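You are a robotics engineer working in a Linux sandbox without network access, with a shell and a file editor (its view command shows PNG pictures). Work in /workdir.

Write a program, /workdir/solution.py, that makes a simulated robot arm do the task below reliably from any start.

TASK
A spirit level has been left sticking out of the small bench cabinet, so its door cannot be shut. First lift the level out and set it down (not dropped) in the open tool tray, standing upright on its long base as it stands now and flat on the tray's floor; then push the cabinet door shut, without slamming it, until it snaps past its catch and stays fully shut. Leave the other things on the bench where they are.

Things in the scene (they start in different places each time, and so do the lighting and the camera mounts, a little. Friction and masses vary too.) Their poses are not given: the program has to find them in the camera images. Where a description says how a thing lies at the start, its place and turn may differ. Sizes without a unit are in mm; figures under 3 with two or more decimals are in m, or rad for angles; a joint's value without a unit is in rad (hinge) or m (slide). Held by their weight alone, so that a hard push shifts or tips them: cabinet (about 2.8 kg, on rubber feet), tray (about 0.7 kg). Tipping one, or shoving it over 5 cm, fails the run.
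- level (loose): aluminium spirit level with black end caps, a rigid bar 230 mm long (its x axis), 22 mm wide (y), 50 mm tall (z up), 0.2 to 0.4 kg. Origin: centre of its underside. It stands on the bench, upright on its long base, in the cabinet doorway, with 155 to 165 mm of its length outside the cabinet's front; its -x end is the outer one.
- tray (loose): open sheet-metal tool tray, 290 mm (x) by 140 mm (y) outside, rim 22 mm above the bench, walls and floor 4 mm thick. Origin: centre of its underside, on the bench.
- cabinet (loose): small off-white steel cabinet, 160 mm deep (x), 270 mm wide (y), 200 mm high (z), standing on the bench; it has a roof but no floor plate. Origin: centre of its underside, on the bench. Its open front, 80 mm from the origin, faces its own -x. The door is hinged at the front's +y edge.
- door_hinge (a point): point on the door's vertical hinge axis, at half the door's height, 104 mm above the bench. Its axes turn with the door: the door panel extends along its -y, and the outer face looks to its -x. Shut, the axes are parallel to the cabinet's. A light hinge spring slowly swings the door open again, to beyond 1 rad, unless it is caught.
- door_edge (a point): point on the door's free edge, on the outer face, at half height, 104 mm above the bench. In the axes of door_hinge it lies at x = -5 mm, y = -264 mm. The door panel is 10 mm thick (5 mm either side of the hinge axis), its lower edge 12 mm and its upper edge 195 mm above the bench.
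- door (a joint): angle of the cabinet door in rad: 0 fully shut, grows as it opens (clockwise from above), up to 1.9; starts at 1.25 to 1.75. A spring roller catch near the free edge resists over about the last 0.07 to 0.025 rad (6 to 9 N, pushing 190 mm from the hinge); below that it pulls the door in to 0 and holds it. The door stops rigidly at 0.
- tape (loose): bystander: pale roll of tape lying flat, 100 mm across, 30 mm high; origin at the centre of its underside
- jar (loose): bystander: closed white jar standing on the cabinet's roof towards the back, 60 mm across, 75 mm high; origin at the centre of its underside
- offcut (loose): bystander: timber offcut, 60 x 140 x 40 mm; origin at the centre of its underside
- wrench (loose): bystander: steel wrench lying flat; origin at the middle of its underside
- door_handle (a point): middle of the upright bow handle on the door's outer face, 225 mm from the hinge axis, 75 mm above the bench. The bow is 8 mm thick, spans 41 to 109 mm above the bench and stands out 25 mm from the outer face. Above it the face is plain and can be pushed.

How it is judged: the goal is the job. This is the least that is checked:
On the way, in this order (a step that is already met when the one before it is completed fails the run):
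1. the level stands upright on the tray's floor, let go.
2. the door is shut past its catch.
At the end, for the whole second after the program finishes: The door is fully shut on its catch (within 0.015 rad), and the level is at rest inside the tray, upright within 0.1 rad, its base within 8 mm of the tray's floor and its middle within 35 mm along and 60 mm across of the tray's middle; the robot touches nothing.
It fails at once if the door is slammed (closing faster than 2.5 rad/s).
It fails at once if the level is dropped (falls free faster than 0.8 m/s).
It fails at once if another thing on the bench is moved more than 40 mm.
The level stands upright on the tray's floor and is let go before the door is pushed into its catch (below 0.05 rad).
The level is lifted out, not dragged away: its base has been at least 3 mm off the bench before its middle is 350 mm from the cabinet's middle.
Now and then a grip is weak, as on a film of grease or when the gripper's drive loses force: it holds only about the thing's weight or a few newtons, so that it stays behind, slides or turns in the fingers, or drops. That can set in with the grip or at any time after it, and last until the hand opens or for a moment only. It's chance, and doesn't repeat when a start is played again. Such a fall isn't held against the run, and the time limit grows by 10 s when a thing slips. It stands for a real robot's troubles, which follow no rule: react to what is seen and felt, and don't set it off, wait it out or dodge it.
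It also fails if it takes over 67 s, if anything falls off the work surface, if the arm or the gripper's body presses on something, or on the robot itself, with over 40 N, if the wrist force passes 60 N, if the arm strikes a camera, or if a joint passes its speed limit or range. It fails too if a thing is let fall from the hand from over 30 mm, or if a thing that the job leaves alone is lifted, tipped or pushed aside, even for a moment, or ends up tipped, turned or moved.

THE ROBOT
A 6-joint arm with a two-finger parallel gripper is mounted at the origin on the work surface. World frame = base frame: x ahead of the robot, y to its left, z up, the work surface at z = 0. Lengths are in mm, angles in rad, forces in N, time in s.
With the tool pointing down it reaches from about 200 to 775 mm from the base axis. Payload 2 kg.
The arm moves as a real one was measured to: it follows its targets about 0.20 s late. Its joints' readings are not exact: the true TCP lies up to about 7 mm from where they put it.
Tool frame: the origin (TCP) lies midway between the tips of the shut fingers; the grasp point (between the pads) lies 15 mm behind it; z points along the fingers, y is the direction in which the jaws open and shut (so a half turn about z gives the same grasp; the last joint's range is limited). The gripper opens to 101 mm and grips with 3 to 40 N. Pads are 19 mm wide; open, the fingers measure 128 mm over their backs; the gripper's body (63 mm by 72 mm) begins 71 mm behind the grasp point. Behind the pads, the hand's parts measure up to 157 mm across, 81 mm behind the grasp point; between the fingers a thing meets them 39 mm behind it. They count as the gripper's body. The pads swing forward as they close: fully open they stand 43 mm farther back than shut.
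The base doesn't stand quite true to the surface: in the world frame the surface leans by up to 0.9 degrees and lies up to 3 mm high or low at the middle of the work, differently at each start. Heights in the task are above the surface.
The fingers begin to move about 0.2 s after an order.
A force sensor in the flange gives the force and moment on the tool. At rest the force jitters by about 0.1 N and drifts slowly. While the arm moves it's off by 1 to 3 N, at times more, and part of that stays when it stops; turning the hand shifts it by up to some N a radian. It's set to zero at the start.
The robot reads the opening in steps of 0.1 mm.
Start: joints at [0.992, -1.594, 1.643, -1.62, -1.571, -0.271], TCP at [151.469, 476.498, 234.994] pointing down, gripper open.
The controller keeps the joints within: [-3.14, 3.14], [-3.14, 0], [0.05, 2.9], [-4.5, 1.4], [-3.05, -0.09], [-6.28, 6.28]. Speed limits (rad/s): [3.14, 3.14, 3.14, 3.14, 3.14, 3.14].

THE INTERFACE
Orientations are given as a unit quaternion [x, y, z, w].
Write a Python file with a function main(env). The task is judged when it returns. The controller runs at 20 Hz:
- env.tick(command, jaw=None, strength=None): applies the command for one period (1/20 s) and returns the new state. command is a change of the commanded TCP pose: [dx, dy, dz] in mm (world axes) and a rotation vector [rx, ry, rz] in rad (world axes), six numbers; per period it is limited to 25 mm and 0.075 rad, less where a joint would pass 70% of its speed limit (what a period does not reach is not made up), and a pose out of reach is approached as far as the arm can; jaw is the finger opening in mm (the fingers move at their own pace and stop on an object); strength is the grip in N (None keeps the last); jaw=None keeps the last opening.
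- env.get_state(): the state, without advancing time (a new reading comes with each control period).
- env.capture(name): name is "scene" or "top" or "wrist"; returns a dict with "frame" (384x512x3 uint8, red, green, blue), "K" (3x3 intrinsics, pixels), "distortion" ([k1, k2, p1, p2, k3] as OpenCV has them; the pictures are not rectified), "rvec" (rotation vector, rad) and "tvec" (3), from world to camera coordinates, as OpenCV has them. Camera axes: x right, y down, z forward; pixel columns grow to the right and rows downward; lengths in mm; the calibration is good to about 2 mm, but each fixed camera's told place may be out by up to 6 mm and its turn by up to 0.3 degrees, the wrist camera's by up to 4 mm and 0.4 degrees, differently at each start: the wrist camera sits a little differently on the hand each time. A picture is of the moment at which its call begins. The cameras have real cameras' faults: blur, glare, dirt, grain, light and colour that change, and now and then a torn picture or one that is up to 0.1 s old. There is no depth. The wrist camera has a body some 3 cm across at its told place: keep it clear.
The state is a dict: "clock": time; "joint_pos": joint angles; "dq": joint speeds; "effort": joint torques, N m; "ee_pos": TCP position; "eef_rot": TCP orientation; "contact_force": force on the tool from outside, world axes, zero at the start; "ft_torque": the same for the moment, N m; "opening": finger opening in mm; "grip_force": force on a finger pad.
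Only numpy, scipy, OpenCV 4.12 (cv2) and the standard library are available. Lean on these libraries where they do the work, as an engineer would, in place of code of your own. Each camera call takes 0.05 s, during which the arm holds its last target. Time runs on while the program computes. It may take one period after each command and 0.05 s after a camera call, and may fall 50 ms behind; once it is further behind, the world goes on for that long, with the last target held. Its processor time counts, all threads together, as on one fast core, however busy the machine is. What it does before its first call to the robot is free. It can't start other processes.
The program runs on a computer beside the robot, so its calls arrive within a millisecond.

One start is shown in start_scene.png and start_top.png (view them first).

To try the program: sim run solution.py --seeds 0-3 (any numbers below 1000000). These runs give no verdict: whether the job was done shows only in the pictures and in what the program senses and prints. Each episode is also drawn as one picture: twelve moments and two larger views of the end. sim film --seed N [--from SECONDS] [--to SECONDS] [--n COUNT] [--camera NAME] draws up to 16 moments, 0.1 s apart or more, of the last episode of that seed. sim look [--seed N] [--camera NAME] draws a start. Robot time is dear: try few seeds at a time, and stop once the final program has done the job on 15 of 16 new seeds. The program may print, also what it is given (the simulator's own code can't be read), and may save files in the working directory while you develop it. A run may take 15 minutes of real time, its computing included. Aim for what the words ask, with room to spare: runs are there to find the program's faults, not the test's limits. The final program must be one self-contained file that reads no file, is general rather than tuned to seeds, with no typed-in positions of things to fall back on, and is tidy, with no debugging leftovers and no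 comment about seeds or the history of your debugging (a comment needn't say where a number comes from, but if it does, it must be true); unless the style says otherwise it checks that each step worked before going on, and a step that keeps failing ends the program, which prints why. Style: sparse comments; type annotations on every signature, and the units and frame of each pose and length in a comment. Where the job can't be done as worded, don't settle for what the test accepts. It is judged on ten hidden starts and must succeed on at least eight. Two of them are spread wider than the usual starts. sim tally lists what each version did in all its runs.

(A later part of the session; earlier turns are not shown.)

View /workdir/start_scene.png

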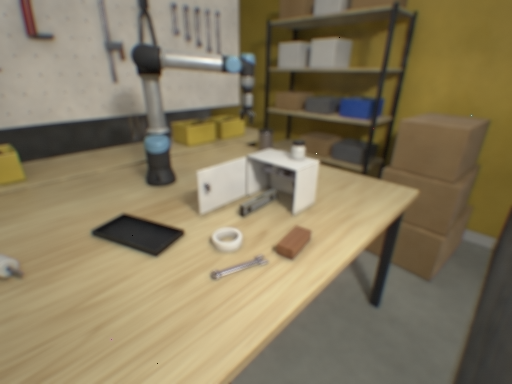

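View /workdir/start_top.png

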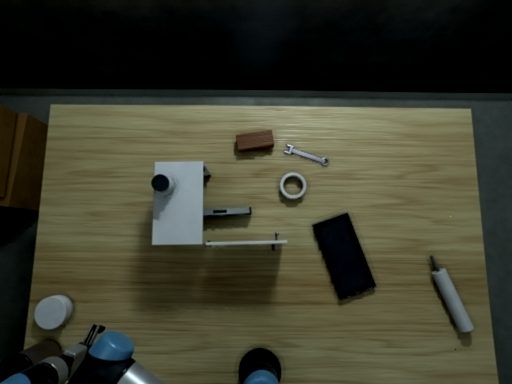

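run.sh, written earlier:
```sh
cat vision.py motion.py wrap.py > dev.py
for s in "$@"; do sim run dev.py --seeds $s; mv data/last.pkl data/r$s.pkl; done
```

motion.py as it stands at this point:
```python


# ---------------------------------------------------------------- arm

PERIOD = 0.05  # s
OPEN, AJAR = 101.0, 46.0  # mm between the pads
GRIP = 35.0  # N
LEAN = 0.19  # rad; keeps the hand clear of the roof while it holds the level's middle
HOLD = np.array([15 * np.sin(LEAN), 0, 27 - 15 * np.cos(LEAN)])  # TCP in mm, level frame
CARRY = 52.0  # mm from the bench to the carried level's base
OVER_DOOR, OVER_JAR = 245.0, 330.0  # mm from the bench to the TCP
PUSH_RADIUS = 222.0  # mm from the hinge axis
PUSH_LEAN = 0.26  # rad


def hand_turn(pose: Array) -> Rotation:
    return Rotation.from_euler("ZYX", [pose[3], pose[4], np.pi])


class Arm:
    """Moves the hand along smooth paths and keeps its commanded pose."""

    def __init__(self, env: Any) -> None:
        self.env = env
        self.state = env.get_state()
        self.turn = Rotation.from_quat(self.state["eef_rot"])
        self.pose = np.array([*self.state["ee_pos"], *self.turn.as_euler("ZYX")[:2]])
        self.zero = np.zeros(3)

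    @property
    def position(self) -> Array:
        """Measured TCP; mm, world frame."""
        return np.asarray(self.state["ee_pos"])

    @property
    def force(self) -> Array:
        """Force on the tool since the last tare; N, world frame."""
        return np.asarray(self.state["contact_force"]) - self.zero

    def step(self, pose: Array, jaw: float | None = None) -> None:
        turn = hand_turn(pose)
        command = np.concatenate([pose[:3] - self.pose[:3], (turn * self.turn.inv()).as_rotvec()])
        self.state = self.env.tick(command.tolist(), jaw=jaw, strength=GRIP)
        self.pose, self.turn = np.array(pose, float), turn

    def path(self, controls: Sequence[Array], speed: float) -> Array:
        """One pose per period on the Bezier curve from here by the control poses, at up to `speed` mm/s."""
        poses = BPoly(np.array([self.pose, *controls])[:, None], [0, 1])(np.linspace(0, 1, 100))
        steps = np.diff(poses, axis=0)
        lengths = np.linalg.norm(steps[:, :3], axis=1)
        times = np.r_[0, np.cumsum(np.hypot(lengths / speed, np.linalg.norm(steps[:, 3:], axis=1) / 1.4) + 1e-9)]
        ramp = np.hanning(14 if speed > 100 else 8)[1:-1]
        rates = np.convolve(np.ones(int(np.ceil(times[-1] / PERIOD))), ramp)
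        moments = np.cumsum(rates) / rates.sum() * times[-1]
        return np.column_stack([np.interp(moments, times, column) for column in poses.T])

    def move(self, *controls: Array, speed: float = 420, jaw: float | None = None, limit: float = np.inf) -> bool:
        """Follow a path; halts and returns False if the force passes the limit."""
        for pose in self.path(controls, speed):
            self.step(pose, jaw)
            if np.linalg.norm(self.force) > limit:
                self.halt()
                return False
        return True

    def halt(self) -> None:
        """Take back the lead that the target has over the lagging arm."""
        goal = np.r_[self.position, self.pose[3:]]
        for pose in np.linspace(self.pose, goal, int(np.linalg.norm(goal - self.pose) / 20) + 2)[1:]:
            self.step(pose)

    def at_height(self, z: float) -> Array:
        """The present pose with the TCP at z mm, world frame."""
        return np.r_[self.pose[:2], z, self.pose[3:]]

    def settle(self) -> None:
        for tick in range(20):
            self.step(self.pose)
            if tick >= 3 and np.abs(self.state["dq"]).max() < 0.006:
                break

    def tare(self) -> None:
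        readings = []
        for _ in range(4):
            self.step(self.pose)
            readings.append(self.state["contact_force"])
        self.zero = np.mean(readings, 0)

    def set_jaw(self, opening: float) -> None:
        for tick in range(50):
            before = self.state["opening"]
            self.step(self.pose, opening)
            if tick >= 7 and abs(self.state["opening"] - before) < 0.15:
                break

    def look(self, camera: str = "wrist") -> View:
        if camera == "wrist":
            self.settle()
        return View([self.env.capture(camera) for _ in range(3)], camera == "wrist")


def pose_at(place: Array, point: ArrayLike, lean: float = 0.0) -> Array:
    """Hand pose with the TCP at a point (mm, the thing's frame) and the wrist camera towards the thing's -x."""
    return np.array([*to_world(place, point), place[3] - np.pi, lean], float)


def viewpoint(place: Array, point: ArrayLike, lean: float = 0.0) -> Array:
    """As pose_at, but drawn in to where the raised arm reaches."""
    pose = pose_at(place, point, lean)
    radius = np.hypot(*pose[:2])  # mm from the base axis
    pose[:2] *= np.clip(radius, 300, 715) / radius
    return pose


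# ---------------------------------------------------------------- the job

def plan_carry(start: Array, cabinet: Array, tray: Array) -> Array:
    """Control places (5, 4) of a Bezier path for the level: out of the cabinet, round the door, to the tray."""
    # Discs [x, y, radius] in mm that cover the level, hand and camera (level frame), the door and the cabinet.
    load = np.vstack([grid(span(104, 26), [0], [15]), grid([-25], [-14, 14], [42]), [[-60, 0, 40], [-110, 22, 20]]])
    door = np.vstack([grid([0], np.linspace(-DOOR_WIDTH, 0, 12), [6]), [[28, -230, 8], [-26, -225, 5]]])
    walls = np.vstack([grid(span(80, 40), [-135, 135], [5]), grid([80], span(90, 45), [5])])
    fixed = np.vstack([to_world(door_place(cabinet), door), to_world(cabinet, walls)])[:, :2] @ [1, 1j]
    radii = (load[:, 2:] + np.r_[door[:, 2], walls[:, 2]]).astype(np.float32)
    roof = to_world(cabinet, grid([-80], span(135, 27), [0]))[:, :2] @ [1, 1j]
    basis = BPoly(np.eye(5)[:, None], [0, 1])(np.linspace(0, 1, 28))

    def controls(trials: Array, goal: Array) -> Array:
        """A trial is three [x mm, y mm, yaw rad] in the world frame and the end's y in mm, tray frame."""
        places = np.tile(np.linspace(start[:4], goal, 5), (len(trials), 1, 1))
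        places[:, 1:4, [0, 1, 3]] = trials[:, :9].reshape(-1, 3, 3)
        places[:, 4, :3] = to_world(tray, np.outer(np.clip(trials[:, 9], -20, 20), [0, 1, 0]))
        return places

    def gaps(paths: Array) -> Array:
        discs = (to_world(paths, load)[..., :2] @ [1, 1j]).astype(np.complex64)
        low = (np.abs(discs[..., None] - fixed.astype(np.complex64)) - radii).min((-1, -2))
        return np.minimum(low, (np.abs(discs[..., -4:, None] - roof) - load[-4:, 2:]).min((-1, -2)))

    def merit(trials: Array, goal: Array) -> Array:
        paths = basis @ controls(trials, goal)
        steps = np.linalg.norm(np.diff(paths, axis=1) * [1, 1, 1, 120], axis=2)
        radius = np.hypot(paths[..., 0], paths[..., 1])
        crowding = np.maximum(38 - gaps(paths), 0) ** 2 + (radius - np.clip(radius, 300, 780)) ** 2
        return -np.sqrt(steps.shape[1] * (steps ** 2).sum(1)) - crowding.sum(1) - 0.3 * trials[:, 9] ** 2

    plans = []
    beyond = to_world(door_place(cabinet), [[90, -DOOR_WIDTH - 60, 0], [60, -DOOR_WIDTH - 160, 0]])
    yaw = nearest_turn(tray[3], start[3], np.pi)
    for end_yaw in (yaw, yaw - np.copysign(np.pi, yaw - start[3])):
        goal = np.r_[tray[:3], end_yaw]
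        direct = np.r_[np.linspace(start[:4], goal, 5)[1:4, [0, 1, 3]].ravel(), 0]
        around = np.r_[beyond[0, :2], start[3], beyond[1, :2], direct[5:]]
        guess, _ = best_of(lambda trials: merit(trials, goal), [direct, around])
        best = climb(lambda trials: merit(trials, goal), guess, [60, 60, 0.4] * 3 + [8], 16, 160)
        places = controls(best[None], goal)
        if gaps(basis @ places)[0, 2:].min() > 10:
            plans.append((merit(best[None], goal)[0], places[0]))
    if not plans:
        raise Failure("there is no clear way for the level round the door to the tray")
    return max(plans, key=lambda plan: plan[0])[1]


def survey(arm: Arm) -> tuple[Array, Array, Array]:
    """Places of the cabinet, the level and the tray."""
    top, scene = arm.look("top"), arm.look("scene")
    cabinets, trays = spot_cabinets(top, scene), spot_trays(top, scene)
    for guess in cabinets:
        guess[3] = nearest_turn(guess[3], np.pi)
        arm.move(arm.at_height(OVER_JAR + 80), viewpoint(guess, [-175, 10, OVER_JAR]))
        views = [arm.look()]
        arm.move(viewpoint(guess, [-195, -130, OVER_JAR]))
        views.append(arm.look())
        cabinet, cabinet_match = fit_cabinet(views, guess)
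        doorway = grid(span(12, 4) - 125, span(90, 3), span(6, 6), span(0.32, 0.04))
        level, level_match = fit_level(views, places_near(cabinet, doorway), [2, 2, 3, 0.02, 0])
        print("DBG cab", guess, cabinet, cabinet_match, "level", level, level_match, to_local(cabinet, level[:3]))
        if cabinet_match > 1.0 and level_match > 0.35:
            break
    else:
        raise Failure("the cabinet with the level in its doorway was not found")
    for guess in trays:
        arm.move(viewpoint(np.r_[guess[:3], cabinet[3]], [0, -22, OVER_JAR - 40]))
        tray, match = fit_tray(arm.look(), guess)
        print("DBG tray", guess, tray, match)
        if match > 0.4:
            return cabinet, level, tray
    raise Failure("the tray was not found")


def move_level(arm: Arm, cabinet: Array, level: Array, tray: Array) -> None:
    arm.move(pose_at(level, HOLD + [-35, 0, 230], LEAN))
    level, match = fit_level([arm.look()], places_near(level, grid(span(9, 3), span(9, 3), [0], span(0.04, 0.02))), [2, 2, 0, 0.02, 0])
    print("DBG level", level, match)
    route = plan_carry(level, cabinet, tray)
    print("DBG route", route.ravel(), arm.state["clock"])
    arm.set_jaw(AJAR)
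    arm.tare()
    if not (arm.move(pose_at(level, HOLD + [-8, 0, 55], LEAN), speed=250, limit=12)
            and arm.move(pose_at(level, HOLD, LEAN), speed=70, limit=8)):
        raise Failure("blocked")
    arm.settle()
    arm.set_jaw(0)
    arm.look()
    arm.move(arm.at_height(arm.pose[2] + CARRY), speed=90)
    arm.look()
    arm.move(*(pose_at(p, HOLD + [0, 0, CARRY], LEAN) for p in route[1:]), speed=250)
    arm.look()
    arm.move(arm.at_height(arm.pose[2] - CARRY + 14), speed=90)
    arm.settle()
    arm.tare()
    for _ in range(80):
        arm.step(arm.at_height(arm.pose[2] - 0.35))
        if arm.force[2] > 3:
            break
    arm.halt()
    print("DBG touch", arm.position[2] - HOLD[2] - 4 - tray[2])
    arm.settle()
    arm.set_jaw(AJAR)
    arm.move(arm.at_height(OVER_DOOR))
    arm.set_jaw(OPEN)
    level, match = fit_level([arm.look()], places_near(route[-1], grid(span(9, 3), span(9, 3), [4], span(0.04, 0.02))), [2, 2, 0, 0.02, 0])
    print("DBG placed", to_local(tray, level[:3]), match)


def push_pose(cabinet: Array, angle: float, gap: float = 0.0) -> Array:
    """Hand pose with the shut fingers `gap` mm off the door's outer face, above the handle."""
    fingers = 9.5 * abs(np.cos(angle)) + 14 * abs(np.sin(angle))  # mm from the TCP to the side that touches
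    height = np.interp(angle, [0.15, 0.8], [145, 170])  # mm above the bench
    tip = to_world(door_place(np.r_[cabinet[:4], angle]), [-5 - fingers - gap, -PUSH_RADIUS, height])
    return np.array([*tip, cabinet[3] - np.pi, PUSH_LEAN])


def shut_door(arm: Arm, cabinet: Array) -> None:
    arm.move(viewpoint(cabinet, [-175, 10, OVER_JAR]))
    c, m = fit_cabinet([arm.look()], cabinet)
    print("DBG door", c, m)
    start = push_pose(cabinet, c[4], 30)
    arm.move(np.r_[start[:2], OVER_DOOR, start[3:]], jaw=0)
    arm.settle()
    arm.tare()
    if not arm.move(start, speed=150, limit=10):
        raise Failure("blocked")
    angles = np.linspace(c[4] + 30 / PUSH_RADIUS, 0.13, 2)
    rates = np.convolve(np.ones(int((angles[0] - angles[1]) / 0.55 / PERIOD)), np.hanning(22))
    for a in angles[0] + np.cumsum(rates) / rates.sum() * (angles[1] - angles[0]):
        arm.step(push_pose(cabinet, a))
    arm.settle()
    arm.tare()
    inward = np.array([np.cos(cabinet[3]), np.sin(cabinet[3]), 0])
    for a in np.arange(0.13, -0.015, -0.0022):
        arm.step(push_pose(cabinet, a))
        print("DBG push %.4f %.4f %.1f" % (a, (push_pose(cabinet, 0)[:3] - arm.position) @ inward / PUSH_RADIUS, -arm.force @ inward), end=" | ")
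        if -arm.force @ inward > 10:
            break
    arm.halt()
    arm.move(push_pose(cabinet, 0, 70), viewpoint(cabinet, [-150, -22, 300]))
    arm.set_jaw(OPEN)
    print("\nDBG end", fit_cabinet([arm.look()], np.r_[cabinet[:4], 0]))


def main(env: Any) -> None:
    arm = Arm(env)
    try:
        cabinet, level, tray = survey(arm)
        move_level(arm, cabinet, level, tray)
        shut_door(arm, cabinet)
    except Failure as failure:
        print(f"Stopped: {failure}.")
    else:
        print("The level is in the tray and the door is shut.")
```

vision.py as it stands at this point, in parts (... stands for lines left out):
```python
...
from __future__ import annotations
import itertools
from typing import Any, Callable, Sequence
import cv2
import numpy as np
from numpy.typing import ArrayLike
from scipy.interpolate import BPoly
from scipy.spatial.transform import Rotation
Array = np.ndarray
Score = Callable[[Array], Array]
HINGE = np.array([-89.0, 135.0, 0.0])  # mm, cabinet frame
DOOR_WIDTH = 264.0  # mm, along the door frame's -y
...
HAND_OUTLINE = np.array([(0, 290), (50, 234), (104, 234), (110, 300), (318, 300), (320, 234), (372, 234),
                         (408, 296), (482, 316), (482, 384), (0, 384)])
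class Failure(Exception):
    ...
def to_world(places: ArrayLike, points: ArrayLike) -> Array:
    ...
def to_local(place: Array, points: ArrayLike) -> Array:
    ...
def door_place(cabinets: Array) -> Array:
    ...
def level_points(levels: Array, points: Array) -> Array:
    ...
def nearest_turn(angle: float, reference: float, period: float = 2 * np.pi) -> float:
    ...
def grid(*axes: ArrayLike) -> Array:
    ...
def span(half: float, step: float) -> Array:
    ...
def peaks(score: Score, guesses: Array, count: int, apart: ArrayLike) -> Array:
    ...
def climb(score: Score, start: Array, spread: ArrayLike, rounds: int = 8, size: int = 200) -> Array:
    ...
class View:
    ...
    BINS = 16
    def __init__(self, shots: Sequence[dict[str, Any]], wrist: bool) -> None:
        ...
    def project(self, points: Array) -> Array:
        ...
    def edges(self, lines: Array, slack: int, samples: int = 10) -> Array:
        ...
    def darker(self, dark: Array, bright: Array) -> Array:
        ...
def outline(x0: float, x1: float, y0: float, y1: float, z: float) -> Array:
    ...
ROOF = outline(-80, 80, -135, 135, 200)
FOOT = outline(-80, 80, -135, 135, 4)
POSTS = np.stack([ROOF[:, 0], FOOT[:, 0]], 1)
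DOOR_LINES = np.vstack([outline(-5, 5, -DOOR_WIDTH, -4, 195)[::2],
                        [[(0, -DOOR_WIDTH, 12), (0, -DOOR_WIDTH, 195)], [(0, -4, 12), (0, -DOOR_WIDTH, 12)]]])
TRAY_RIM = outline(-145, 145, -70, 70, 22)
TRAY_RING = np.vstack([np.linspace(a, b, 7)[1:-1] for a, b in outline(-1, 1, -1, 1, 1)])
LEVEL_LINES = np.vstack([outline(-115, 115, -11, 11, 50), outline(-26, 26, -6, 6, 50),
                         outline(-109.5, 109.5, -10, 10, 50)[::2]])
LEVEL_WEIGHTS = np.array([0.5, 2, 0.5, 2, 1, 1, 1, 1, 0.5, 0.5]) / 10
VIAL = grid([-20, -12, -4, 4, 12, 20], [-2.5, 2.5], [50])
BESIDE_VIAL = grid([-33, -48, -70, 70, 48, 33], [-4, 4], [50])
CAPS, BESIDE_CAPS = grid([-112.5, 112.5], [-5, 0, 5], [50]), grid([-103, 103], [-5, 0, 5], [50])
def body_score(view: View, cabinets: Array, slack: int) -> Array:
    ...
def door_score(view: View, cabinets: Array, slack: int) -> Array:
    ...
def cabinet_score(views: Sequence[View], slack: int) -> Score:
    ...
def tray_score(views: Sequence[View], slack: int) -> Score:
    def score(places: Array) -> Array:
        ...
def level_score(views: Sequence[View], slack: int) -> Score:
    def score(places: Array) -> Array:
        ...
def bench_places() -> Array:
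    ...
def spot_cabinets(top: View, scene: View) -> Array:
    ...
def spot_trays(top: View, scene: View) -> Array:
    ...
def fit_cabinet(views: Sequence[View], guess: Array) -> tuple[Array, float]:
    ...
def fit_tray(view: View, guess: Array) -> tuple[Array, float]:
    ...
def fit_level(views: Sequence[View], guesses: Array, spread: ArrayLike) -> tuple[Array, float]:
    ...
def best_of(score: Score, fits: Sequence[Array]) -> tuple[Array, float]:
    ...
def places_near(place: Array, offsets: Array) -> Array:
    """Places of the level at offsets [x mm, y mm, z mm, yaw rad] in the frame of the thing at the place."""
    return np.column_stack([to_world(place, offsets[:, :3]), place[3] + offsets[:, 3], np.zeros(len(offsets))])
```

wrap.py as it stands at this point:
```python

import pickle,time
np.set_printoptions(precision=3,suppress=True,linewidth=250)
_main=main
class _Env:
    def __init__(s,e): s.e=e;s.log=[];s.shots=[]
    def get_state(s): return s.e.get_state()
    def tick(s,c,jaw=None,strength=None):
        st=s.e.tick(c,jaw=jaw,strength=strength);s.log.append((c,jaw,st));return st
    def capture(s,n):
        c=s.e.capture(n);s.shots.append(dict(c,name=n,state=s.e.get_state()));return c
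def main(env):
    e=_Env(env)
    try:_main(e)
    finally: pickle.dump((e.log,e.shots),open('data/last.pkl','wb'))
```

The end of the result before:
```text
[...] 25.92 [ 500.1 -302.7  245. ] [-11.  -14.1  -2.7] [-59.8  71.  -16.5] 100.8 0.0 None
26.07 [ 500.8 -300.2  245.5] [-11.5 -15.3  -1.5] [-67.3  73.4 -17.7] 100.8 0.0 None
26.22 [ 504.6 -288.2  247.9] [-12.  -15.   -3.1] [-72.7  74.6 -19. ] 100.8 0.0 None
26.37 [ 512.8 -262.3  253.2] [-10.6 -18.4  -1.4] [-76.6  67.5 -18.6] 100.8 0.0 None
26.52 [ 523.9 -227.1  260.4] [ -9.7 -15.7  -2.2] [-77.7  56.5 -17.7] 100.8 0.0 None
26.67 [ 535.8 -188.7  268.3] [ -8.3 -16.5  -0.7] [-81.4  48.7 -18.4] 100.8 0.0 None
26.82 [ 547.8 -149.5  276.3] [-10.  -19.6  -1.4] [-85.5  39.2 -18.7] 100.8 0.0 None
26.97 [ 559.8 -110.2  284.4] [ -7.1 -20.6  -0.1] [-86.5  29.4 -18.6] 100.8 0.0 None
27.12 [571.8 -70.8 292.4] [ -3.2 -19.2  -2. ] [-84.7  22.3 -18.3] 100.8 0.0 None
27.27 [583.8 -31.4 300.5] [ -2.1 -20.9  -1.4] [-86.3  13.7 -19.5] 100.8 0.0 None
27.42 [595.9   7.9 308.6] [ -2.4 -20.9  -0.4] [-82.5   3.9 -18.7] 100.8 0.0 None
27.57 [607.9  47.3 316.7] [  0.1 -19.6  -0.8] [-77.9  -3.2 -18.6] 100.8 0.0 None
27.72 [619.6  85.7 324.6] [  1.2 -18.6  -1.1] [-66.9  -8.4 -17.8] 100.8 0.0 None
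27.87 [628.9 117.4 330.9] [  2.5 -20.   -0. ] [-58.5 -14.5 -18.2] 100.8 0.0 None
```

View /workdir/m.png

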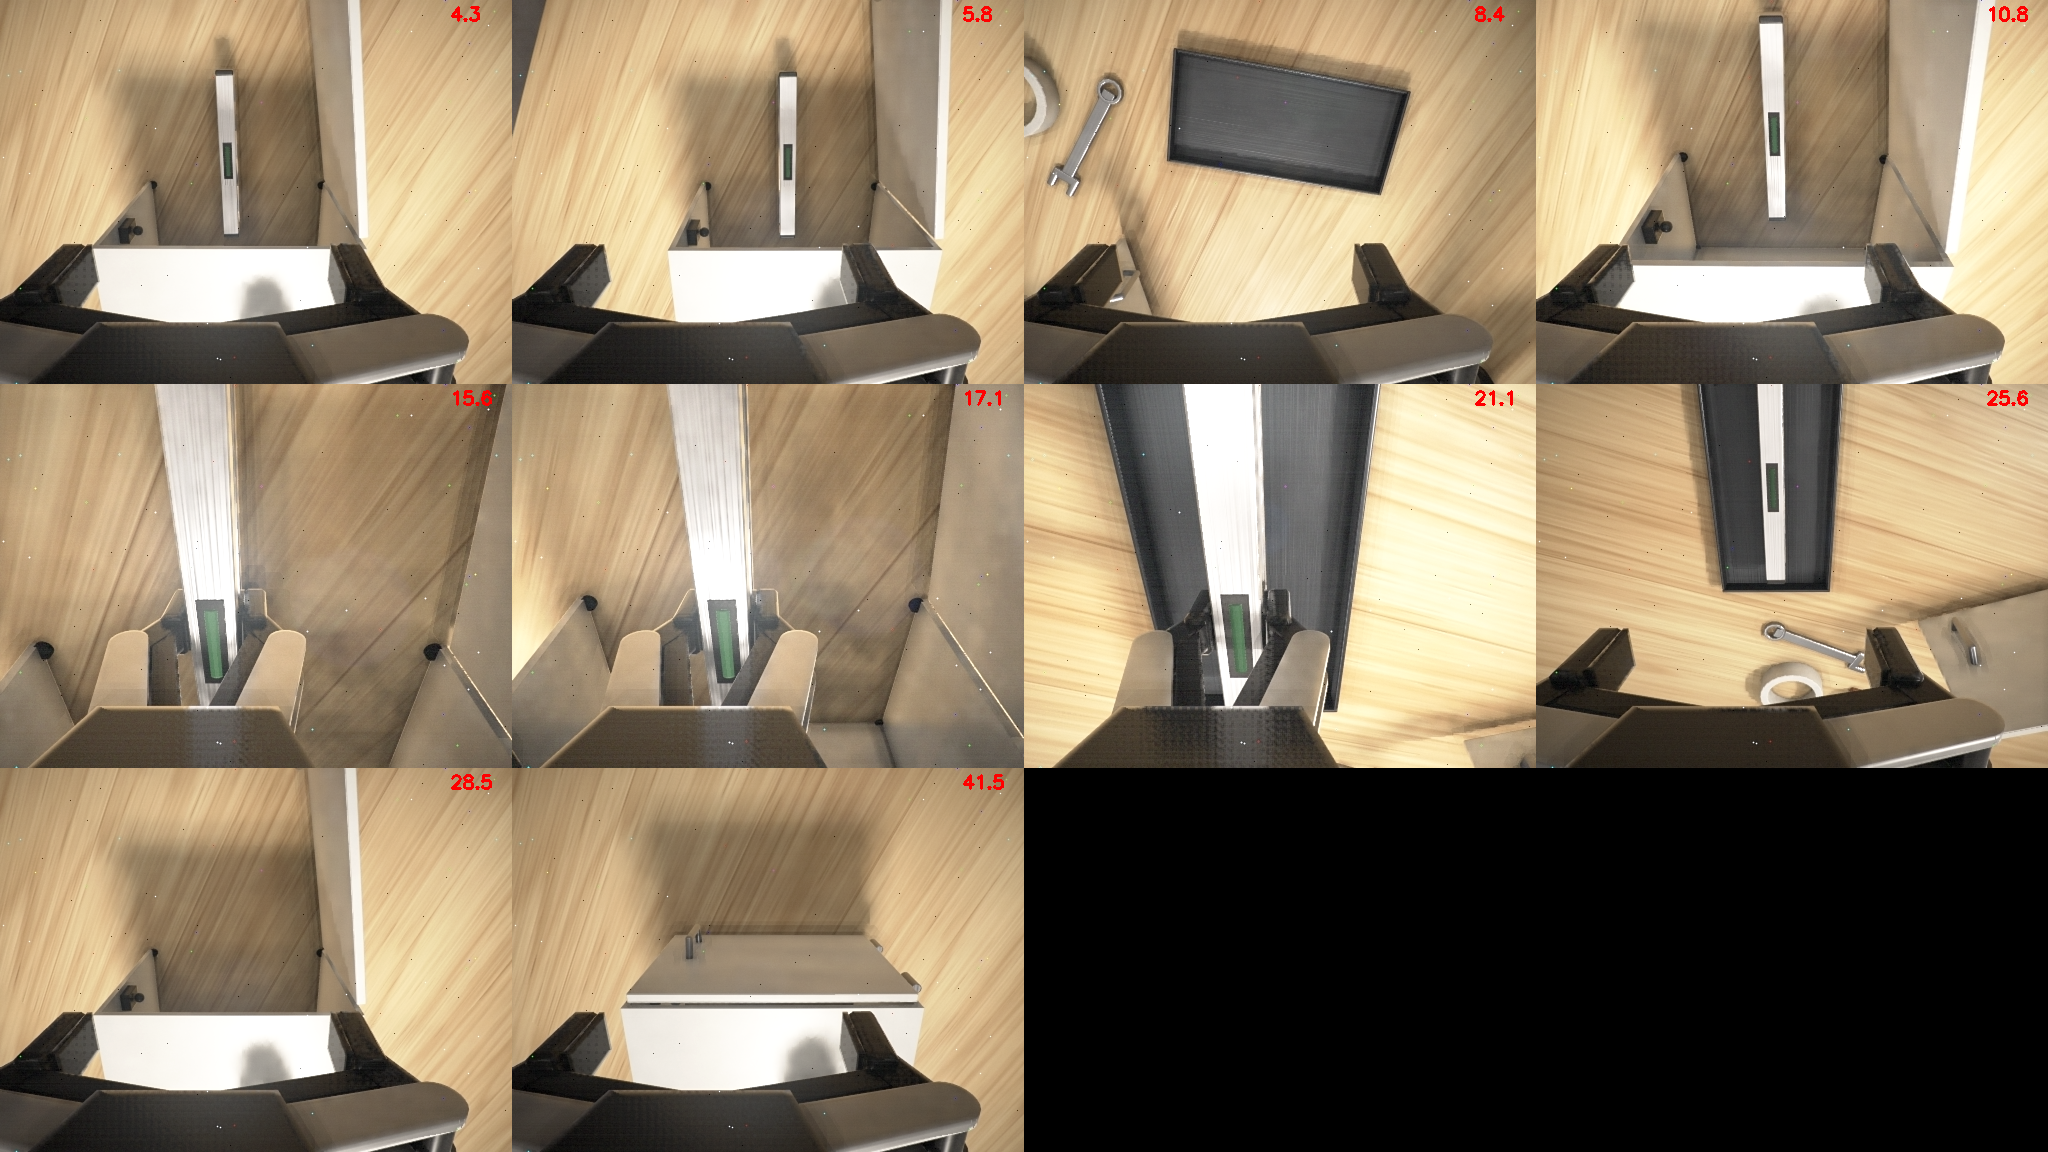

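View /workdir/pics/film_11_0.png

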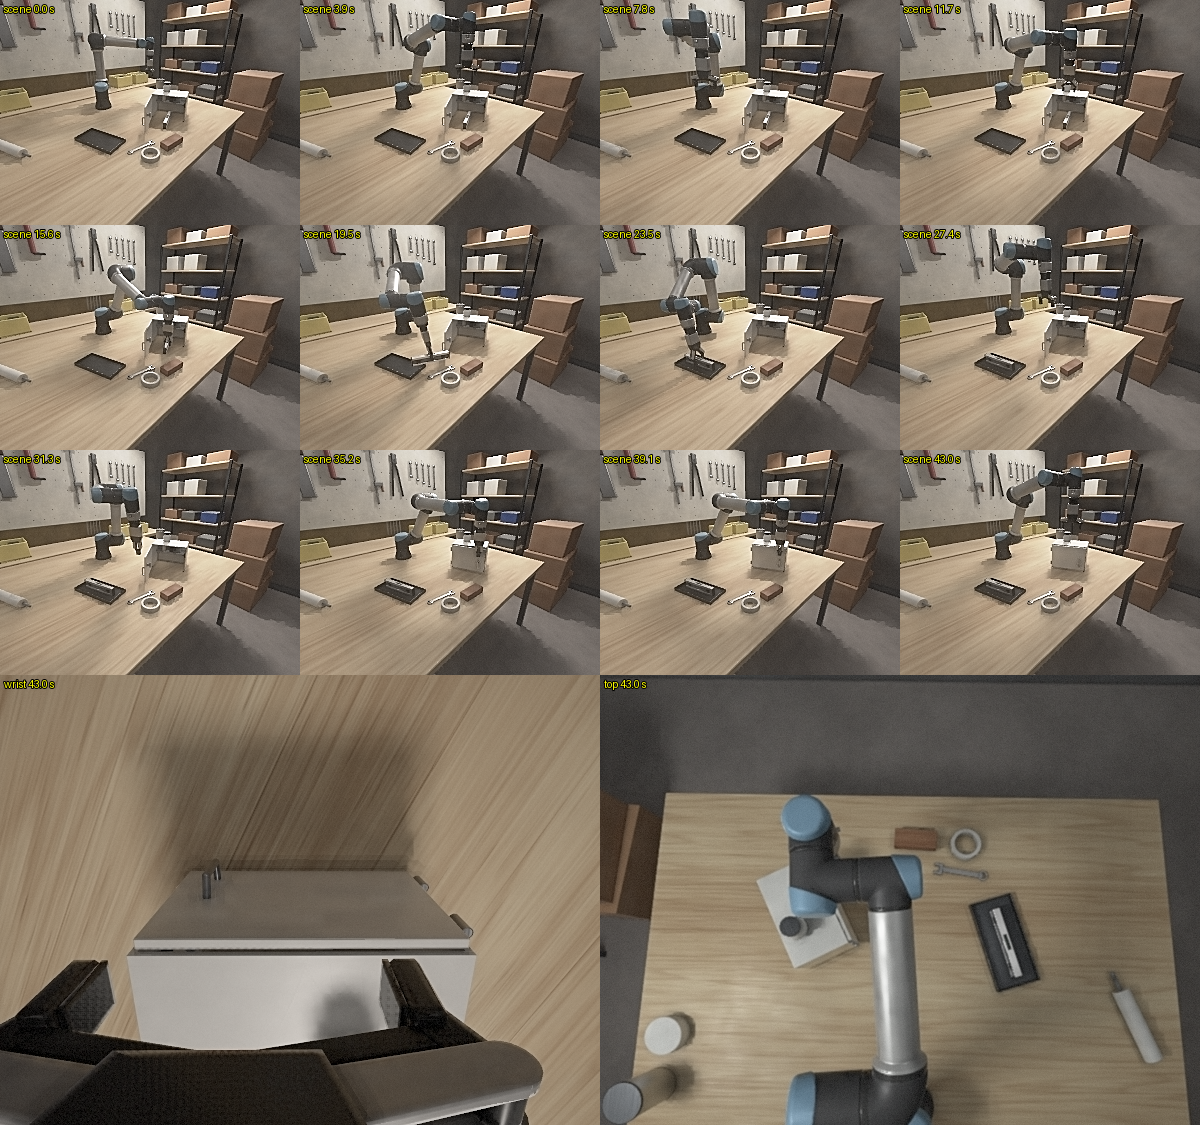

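```bash
cd /workdir; python3 - <<'E'
s=open('motion.py').read()
s=s[:s.index('def survey(')]
s=s.replace("OPEN, AJAR = 101.0, 46.0 ","OPEN, AJAR, LOOSE = 101.0, 46.0, 34.0 ")
s=s.replace("OVER_DOOR, OVER_JAR = 245.0, 330.0","OVER_DOOR, OVER_JAR = 245.0, 410.0")
s=s.replace("np.clip(radius, 300, 715)","np.clip(radius, 300, 740)")
s=s.replace('''def plan_carry(''','''class Grip:
    """Closes the hand on the level and follows, with the wrist camera, how the level shifts in the fingers."""

    def __init__(self, arm: Arm) -> None:
        self.arm = arm
        arm.set_jaw(0)
        shot = arm.env.capture("wrist")
        # The hold frame is fixed to the hand where the level's frame belongs.
        turn = hand_turn(arm.pose) * hand_turn(pose_at(np.zeros(4), HOLD, LEAN)).inv()
        camera = Rotation.from_rotvec(shot["rvec"])
        self.camera = dict(shot, rvec=(camera * turn).as_rotvec(),
                           tvec=camera.apply(arm.position - turn.apply(HOLD)) + shot["tvec"],
                           K=shot["K"] - np.outer([HELD_WINDOW[1].start, 0, 0], [0, 0, 1]))
        guesses = grid(span(16, 2), span(4, 1), span(9, 3), span(0.02, 0.02), [0])
        self.first, self.match = fit_level([self.view()], guesses, [1, 0.5, 2, 0.01, 0.02])
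        self.shift = np.zeros(5)  # the level's place in the hold frame
        print("DBG grip", self.first, self.match, arm.state["opening"], arm.state["grip_force"], arm.state["clock"])

    def view(self) -> View:
        return View([dict(self.camera, frame=self.arm.env.capture("wrist")["frame"][HELD_WINDOW])], False)

    @property
    def holding(self) -> bool:
        return 17 < self.arm.state["opening"] < 27

    @property
    def firm(self) -> bool:
        return self.holding and self.arm.state["grip_force"] > 0.3 * GRIP

    def track(self) -> None:
        view = self.view()
        last = self.first + self.shift
        guesses = last + grid(span(8, 2), [0], np.arange(-18, 7, 3), [0], span(0.2, 0.05))
        fine = level_score([view], 0)
        starts = [last, best_of(level_score([view], 2), guesses)[0]]
        place, match = best_of(fine, [climb(fine, start, [1, 0, 1.5, 0, 0.02], 4, 100) for start in starts])
        if match > 0.5 * self.match:
            self.shift = place - self.first
        TRACK.append([self.arm.state["clock"], *self.shift[[0, 2, 4]], match, self.arm.state["grip_force"]])  # DBG

    def level(self) -> Array:
        """The level's present place."""
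        frame = np.r_[self.arm.position, self.arm.pose[3] + np.pi, self.arm.pose[4] - LEAN]
        return np.r_[level_points(frame[None], self.shift[:3] - HOLD)[0], frame[3], frame[4] + self.shift[4]]

    def pose_for(self, place: Array, height: float) -> Array:
        """Hand pose that holds the level flat, its base `height` mm above the place."""
        slope = self.shift[4] if abs(self.shift[4]) > 0.03 else 0.0
        hold = Rotation.from_euler("y", slope).apply(HOLD - self.shift[:3])  # TCP in mm, level frame
        return pose_at(place, hold + [0, 0, height], LEAN - slope)


def plan_carry(''')
s=s.replace("PUSH_LEAN = 0.26  # rad\n","PUSH_LEAN = 0.26  # rad\nHELD_WINDOW = np.s_[:318, 110:290]  # pixels of the wrist picture that show the held level\nTRACK = []  # DBG\n")
s=s.replace('''        if gaps(basis @ places)[0, 2:].min() > 10:''','''        print("DBG plan", merit(best[None], goal), gaps(basis @ places)[0, [0, -1]], gaps(basis @ places)[0, 3:].min())
        if gaps(basis @ places).min() > 3:''')
s+='''def survey(arm: Arm) -> tuple[Array, Array, Array]:
    """Places of the cabinet, the level and the tray: spotted by the fixed cameras, measured by the wrist's."""
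    top, scene = arm.look("top"), arm.look("scene")
    for guess in spot_cabinets(top, scene):
        guess[3] = nearest_turn(guess[3], np.pi)
        arm.move(arm.at_height(OVER_JAR), viewpoint(guess, [-165, 50, 320]))
        views = [arm.look()]
        arm.move(viewpoint(guess, [-215, -70, 270], LEAN))
        views.append(arm.look())
        cabinet, cabinet_match = fit_cabinet(views, guess)
        doorway = grid(span(12, 4) - 125, span(90, 3), span(6, 6), span(0.32, 0.04), [0])
        level, level_match = fit_level(views, places_near(cabinet, doorway), [2, 2, 3, 0.02, 0])
        print("DBG cab", guess, cabinet, cabinet_match, "level", level, level_match, to_local(cabinet, level[:3]))
        if cabinet_match > 0.7 and level_match > 0.4:
            break
    else:
        raise Failure("the cabinet with the level in its doorway was not found")
    for guess in spot_trays(top, scene):
        arm.move(viewpoint(np.r_[guess[:3], cabinet[3]], [-20, -22, 290]))
        tray, match = fit_tray(arm.look(), guess)
        print("DBG tray", guess, tray, match)
        if match > 0.35:
            return cabinet, level, tray
    raise Failure("the tray was not found")


def grasp_pose(level: Array, above: float = 0.0) -> Array:
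    """Hand pose `above` mm over the grasp of the level's middle."""
    tip = level_points(level[None], HOLD + [-0.15 * above, 0, above])[0]  # mm, world frame
    return np.array([*tip, level[3] - np.pi, LEAN + level[4]], float)


def reach_for(arm: Arm, level: Array) -> bool:
    """Bring the fingers down either side of the level; False if they meet something."""
    arm.move(grasp_pose(level, OVER_DOOR), jaw=AJAR)
    arm.settle()
    arm.tare()
    clear = arm.move(grasp_pose(level, 60), speed=220, limit=12) and arm.move(grasp_pose(level), speed=50, limit=7)
    arm.settle()
    return clear or arm.position[2] < grasp_pose(level, 10)[2]


def carry_along(arm: Arm, grip: Grip, controls: Sequence[Array], speed: float) -> bool:
    """Follow a path at up to `speed` mm/s, watching the level; halts and returns False if it slips or bumps."""
    before, doubts = grip.shift, 0
    arm.zero += arm.force
    for pose in arm.path(controls, 2 * speed):  # every other period goes to a picture
        arm.step(pose)
        arm.zero += 0.2 * arm.force  # the sensor's zero wanders as the hand turns
        if grip.holding:
            grip.track()
        moved = grip.shift - before
        sag = 115 * abs(moved[4]) - moved[2]  # mm that the level's lower end has sunk
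        doubts = doubts + 1 if sag > 8 or not grip.firm else 0
        if doubts > 1 or sag > 16 or not grip.holding or np.linalg.norm(arm.force) > 12:
            print("DBG slip", arm.state["clock"], grip.shift, arm.state["opening"], arm.state["grip_force"], arm.force)
            arm.halt()
            return False
    return True


def carry(arm: Arm, grip: Grip, route: Array, cabinet: Array, tray: Array) -> bool:
    """Lift the level and bring it over the tray; False if it needs a new grip first."""
    if not carry_along(arm, grip, [grip.pose_for(route[0], CARRY)], 50):
        return False
    for _ in range(2):
        if carry_along(arm, grip, [grip.pose_for(place, CARRY) for place in route[1:]], 210):
            return True
        arm.settle()
        if not grip.firm:
            break
        grip.track()
        if grip.shift[2] < -22 or abs(grip.shift[4]) > 0.12:
            break
        route = plan_carry(np.r_[grip.level()[:2], route[2, 2], grip.level()[3]], cabinet, tray)
        if not carry_along(arm, grip, [grip.pose_for(route[0], CARRY)], 50):
            break
    return False


def set_down(arm: Arm, grip: Grip, floor: float, speed: float) -> bool:
    """Lower at `speed` mm/s until the level is borne, at most a little past z = floor (mm, world frame)."""
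    arm.settle()
    arm.tare()
    while grip.holding and arm.force[2] < 5 and arm.pose[2] > floor + HOLD[2] - 14:
        arm.step(arm.at_height(arm.pose[2] - speed * PERIOD))
    borne = arm.force[2] > 1.5
    arm.halt()
    arm.settle()
    print("DBG touch", borne, grip.level()[2] - floor, grip.shift, arm.state["clock"])
    return borne


def transfer(arm: Arm, route: Array, cabinet: Array, tray: Array) -> Array:
    """Grip the level, take it to the tray and let go. Returns the place at which it left the hand."""
    bench = route[0, 2]  # z in mm, world frame
    for _ in range(3):
        grip = Grip(arm)
        if grip.firm and carry(arm, grip, route, cabinet, tray):
            arm.settle()
            grip.track()
            arm.move(grip.pose_for(np.r_[grip.level()[:2], tray[2], grip.level()[3]], 17), speed=70)
            set_down(arm, grip, tray[2] + 4, 10)
            break
        print("The level slipped in the fingers.")
        if grip.holding:
            set_down(arm, grip, bench + 8, 20)
        if not grip.holding:
            break
        arm.set_jaw(LOOSE)  # the fingers stay close enough to keep it from toppling
        for _ in range(3):
            grip.track()
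        level = grip.level()
        level[2] = max(level[2], bench - 3)
        print("DBG regrip", level, grip.shift)
        route = plan_carry(np.r_[level[:2], bench, level[3]], cabinet, tray)
        arm.tare()
        arm.move(grasp_pose(level), speed=40, limit=7)
        arm.settle()
    level = grip.level()
    if arm.state["opening"] > 17:
        arm.set_jaw(AJAR)
    return level


def find_level(arm: Arm, near: Array, tray: Array) -> Array:
    """Raise the hand and find the level near a place."""
    near = np.r_[near[:2], tray[2], near[3]]
    arm.move(arm.at_height(near[2] + OVER_DOOR))
    arm.move(viewpoint(near, [-30, -22, 290]), speed=100, jaw=OPEN)
    views = [arm.look()]
    guesses = places_near(near, grid(span(12, 4), span(12, 3), [4], span(0.08, 0.04), [0]))
    level, match = fit_level(views, guesses, [2, 2, 0, 0.02, 0])
    print("DBG find", level, match, to_local(tray, level[:3]))
    if match > 0.5 and in_tray(level, tray):
        return level
    guesses = places_near(near, grid(span(100, 5), span(100, 4), [10], span(0.6, 0.05), [0]))
    level, _ = fit_level(views, guesses, [2, 2, 4, 0.02, 0])
    arm.move(viewpoint(level, [-70, 25, 250], LEAN))
    views.append(arm.look())
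    guesses = places_near(level, grid(span(12, 4), span(9, 3), span(28, 4), span(0.04, 0.04), span(0.25, 0.05)))
    level, match = fit_level(views, guesses, [2, 2, 2, 0.02, 0.03])
    print("DBG find2", level, match, to_local(tray, level[:3]))
    if match < 0.42:
        raise Failure("the level is not to be seen upright where it left the hand; it may have toppled")
    return level


def in_tray(level: Array, tray: Array) -> bool:
    ends = to_local(tray, to_world(level, [[-115, 0, 0], [115, 0, 0]]))  # mm, tray frame
    return bool((np.abs(ends[:, :2]) < [141, 52]).all() and abs(level[4]) < 0.05)


def move_level(arm: Arm, cabinet: Array, level: Array, tray: Array) -> None:
    bench = level[2]  # z in mm, world frame
    for _ in range(3):
        route = plan_carry(np.r_[level[:2], bench, level[3]], cabinet, tray)
        if reach_for(arm, level):
            level = transfer(arm, route, cabinet, tray)
        level = find_level(arm, level, tray)
        if in_tray(level, tray):
            return
        print("The level is not in the tray yet.")
    raise Failure("the level could not be brought into the tray in three tries")


def push_pose(cabinet: Array, angle: float, gap: float = 0.0) -> Array:
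    """Hand pose with the shut fingers above the handle, `gap` mm off the outer face of the door at `angle` rad."""
    fingers = 9.5 * abs(np.cos(angle)) + 14 * abs(np.sin(angle))  # mm from the TCP to the side that touches
    height = np.interp(angle, [0.15, 0.8], [145, 170])  # mm above the bench
    tip = to_world(door_place(np.r_[cabinet[:4], angle]), [-5 - fingers - gap, -PUSH_RADIUS, height])
    return np.array([*tip, cabinet[3] - np.pi, PUSH_LEAN], float)


def door_angle(arm: Arm, cabinet: Array) -> float:
    """Look at the door from above and return its angle in rad."""
    arm.move(viewpoint(cabinet, [-170, 0, 290]), jaw=OPEN)
    view = arm.look()
    guesses = np.r_[cabinet[:4], 0] + grid(span(4, 4), span(4, 4), [0], [0], np.arange(0, 1.91, 0.01))
    guess, _ = best_of(cabinet_score([view], 2), guesses)
    place = climb(cabinet_score([view], 1), guess, [1, 1, 0, 0, 0.01])
    print("DBG door", place, door_score(view, place[None], 1), arm.state["clock"])
    if door_score(view, place[None], 1)[0] < 0.15:
        raise Failure("the door cannot be made out")
    return place[4]


def swing_door(arm: Arm, cabinet: Array, start: float, end: float) -> None:
    """Come down outside the door and sweep from one door angle to the other (rad)."""
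    pose = push_pose(cabinet, start)
    arm.move(np.r_[pose[:2], cabinet[2] + OVER_DOOR, pose[3:]], jaw=0)
    arm.settle()
    arm.tare()
    if not arm.move(pose, speed=120, limit=10):
        raise Failure("the fingers met something on their way down outside the door")
    rates = np.convolve(np.ones(int((start - end) / 0.6 / PERIOD)), np.hanning(22))  # 0.6 rad/s at most
    for angle in start + np.cumsum(rates) / rates.sum() * (end - start):
        arm.step(push_pose(cabinet, angle))
        if np.linalg.norm(arm.force) > 13:
            arm.halt()
            raise Failure("something blocks the door")


def latch_door(arm: Arm, cabinet: Array, start: float) -> None:
    """Press on slowly from a door angle (rad) until the catch gives way or the door stops, then back off."""
    inward = np.array([np.cos(cabinet[3]), np.sin(cabinet[3]), 0])
    arm.settle()
    arm.tare()
    pushes = [0.0] * 3  # N
    for angle in np.arange(start, -0.05, -0.0022):
        arm.step(push_pose(cabinet, angle))
        pushes.append(-arm.force @ inward)
        if pushes[-1] > 11:
            arm.halt()
            break
        if max(pushes) > 3.5 and max(pushes[-3:]) < 0.2 * max(pushes):
            break
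    arm.settle()
    print("DBG latch", angle, np.round(pushes[-30:], 1), -arm.force @ inward)
    away = push_pose(cabinet, 0, 60)
    arm.move(away, np.r_[away[:2], cabinet[2] + OVER_DOOR, away[3:]], speed=250)


def shut_door(arm: Arm, cabinet: Array) -> None:
    widest = max(door_angle(arm, cabinet), cabinet[4])
    for _ in range(3):
        swing_door(arm, cabinet, widest + 0.14, BEFORE_CATCH)
        latch_door(arm, cabinet, BEFORE_CATCH)
        angle = door_angle(arm, cabinet)
        if angle < 0.045:  # the catch either pulls the door fully shut or throws it back past 0.07 rad
            return
        print("The door did not stay shut.")
        widest = max(widest, angle)
    raise Failure("the door did not stay shut in three tries")


def main(env: Any) -> None:
    arm = Arm(env)
    try:
        cabinet, level, tray = survey(arm)
        move_level(arm, cabinet, level, tray)
        shut_door(arm, cabinet)
    except Failure as failure:
        print(f"Stopped: {failure}.")
    else:
        print("The level is in the tray and the door is shut.")
'''
s=s.replace("PUSH_LEAN = 0.26  # rad\n","PUSH_LEAN = 0.26  # rad\nBEFORE_CATCH = 0.125  # rad, door angle\n")
open('motion.py','w').write(s)
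v=open('vision.py').read()
v=v.replace("[x mm, y mm, z mm, yaw rad] in the frame of the thing at the place","[x mm, y mm, z mm, yaw rad, slope rad] in the frame of the thing at the place").replace("np.zeros(len(offsets))])","offsets[:, 4]])")
open('vision.py','w').write(v)
w=open('wrap.py').read()
w=w.replace("    finally: pickle","    finally:\n        T=np.array(TRACK)\n        if len(T): print('track min',T.min(0),'max',T.max(0));np.save('data/track.npy',T)\n        pickle")
open('wrap.py','w').write(w)
E
bash run.sh 13 18
```

```text
seed 13: ran (44.57 s, 1.92 s of it while the program computed)
  peaks (forces smoothed over 0.04 s; joint_speed as a share of its limit): {'wrist_N': 12.55, 'joint_speed': 0.3}
  printed:
    DBG cab [635.806 216.438   0.      1.555   1.292] [631.043 209.573   3.658   1.56    1.286] 1.0622905403375626 level [609.722  87.987   3.147   1.627   0.   ] 0.7150645901449024 [-121.803   20.041   -0.51 ]
    DBG tray [ 448.263 -353.597    0.       2.739] [ 438.116 -362.23    -5.649    2.747] 0.8345563411712646
    DBG plan [-878.479] [ 23.967 200.536] 37.86613845825195
    DBG plan [-861.824] [ 23.967 205.85 ] 39.94911193847656
    DBG grip [ 6.736  0.957 -7.48  -0.001 -0.041] 0.4285280793526908 21.307 33.4988808631897 15.2833
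    DBG touch True 11.384115091193559 [ 1.617 -0.     2.513  0.     0.05 ] 24.7833
    DBG find [ 444.676 -361.632   -1.649   -0.398    0.   ] 0.7932503097690642 [-5.826 -3.074  4.   ]
    DBG door [631.638 210.241   3.658   1.56    1.286] [0.636] 30.8333
    DBG latch 0.006200000000000344 [ 0.5  0.3  0.3  0.5  0.8  0.4  0.4  0.6  0.6  0.4  0.1  0.1  0.2  0.6  2.2  3.4  4.6  5.6  5.2  5.   4.5  4.5  3.9  3.3  2.6  1.9  1.5  0.2  0.5 -0. ] -0.4850932789423526
    DBG door [635.533 210.321   3.658   1.56   -0.006] [0.789] 42.925
    The level is in the tray and the door is shut.
    track min [15.483 -1.003 -0.051 -0.005  0.35  32.793] max [22.633  1.704  2.728  0.053  0.429 33.502]
seed 13 drawn, picture: /workdir/pics/film_12_13.png
1 run
seed 18: ran (45.24 s, 1.69 s of it while the program computed)
  peaks (forces smoothed over 0.04 s; joint_speed as a share of its limit): {'wrist_N': 10.11, 'joint_speed': 0.29}
  printed:
    DBG cab [566.235 366.586   0.      1.979   1.312] [563.117 365.609   6.083   1.978   1.344] 0.9654195444658399 level [644.352 262.51    7.518   2.064   0.   ] 0.5629182454198598 [-126.855  -33.708    1.436]
    DBG tray [ 552.568 -381.825    0.       0.34 ] [ 543.919 -393.037    2.303    0.343] 0.8159629106521606
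    DBG plan [-868.583] [ 28.695 343.408] 37.76062774658203
    DBG plan [-838.64] [ 28.695 353.883] 37.83588409423828
    DBG grip [-1.339  1.56   2.241 -0.009 -0.033] 0.3082646504044533 21.164 33.719817996025085 15.7833
    DBG touch True 3.8045950767940147 [-1.097  0.     0.846  0.    -0.007] 26.0333
    DBG find [ 544.065 -390.116    6.303    0.34     0.   ] 0.7904090200550854 [1.118 2.702 4.   ]
    DBG door [562.917 365.439   6.083   1.978   1.34 ] [0.476] 32.0917
    DBG latch 0.03260000000000027 [-0.3  0.   0.6  0.2  0.6  0.4  0.7  0.6  0.8  0.1  0.4  0.6 -0.2  0.3  1.6  2.4  4.1  4.8  4.8  4.4  4.2  4.1  3.8  3.1  2.7  1.9  1.2  0.5  0.3 -0.3] -1.091620129647738
    DBG door [561.09  365.066   6.083   1.978  -0.006] [0.67] 43.7
    The level is in the tray and the door is shut.
    track min [15.933 -1.329 -0.164 -0.01   0.288 32.954] max [23.083  0.084  0.99   0.002  0.4   33.716]
seed 18 drawn, picture: /workdir/pics/film_13_18.png
1 run
```

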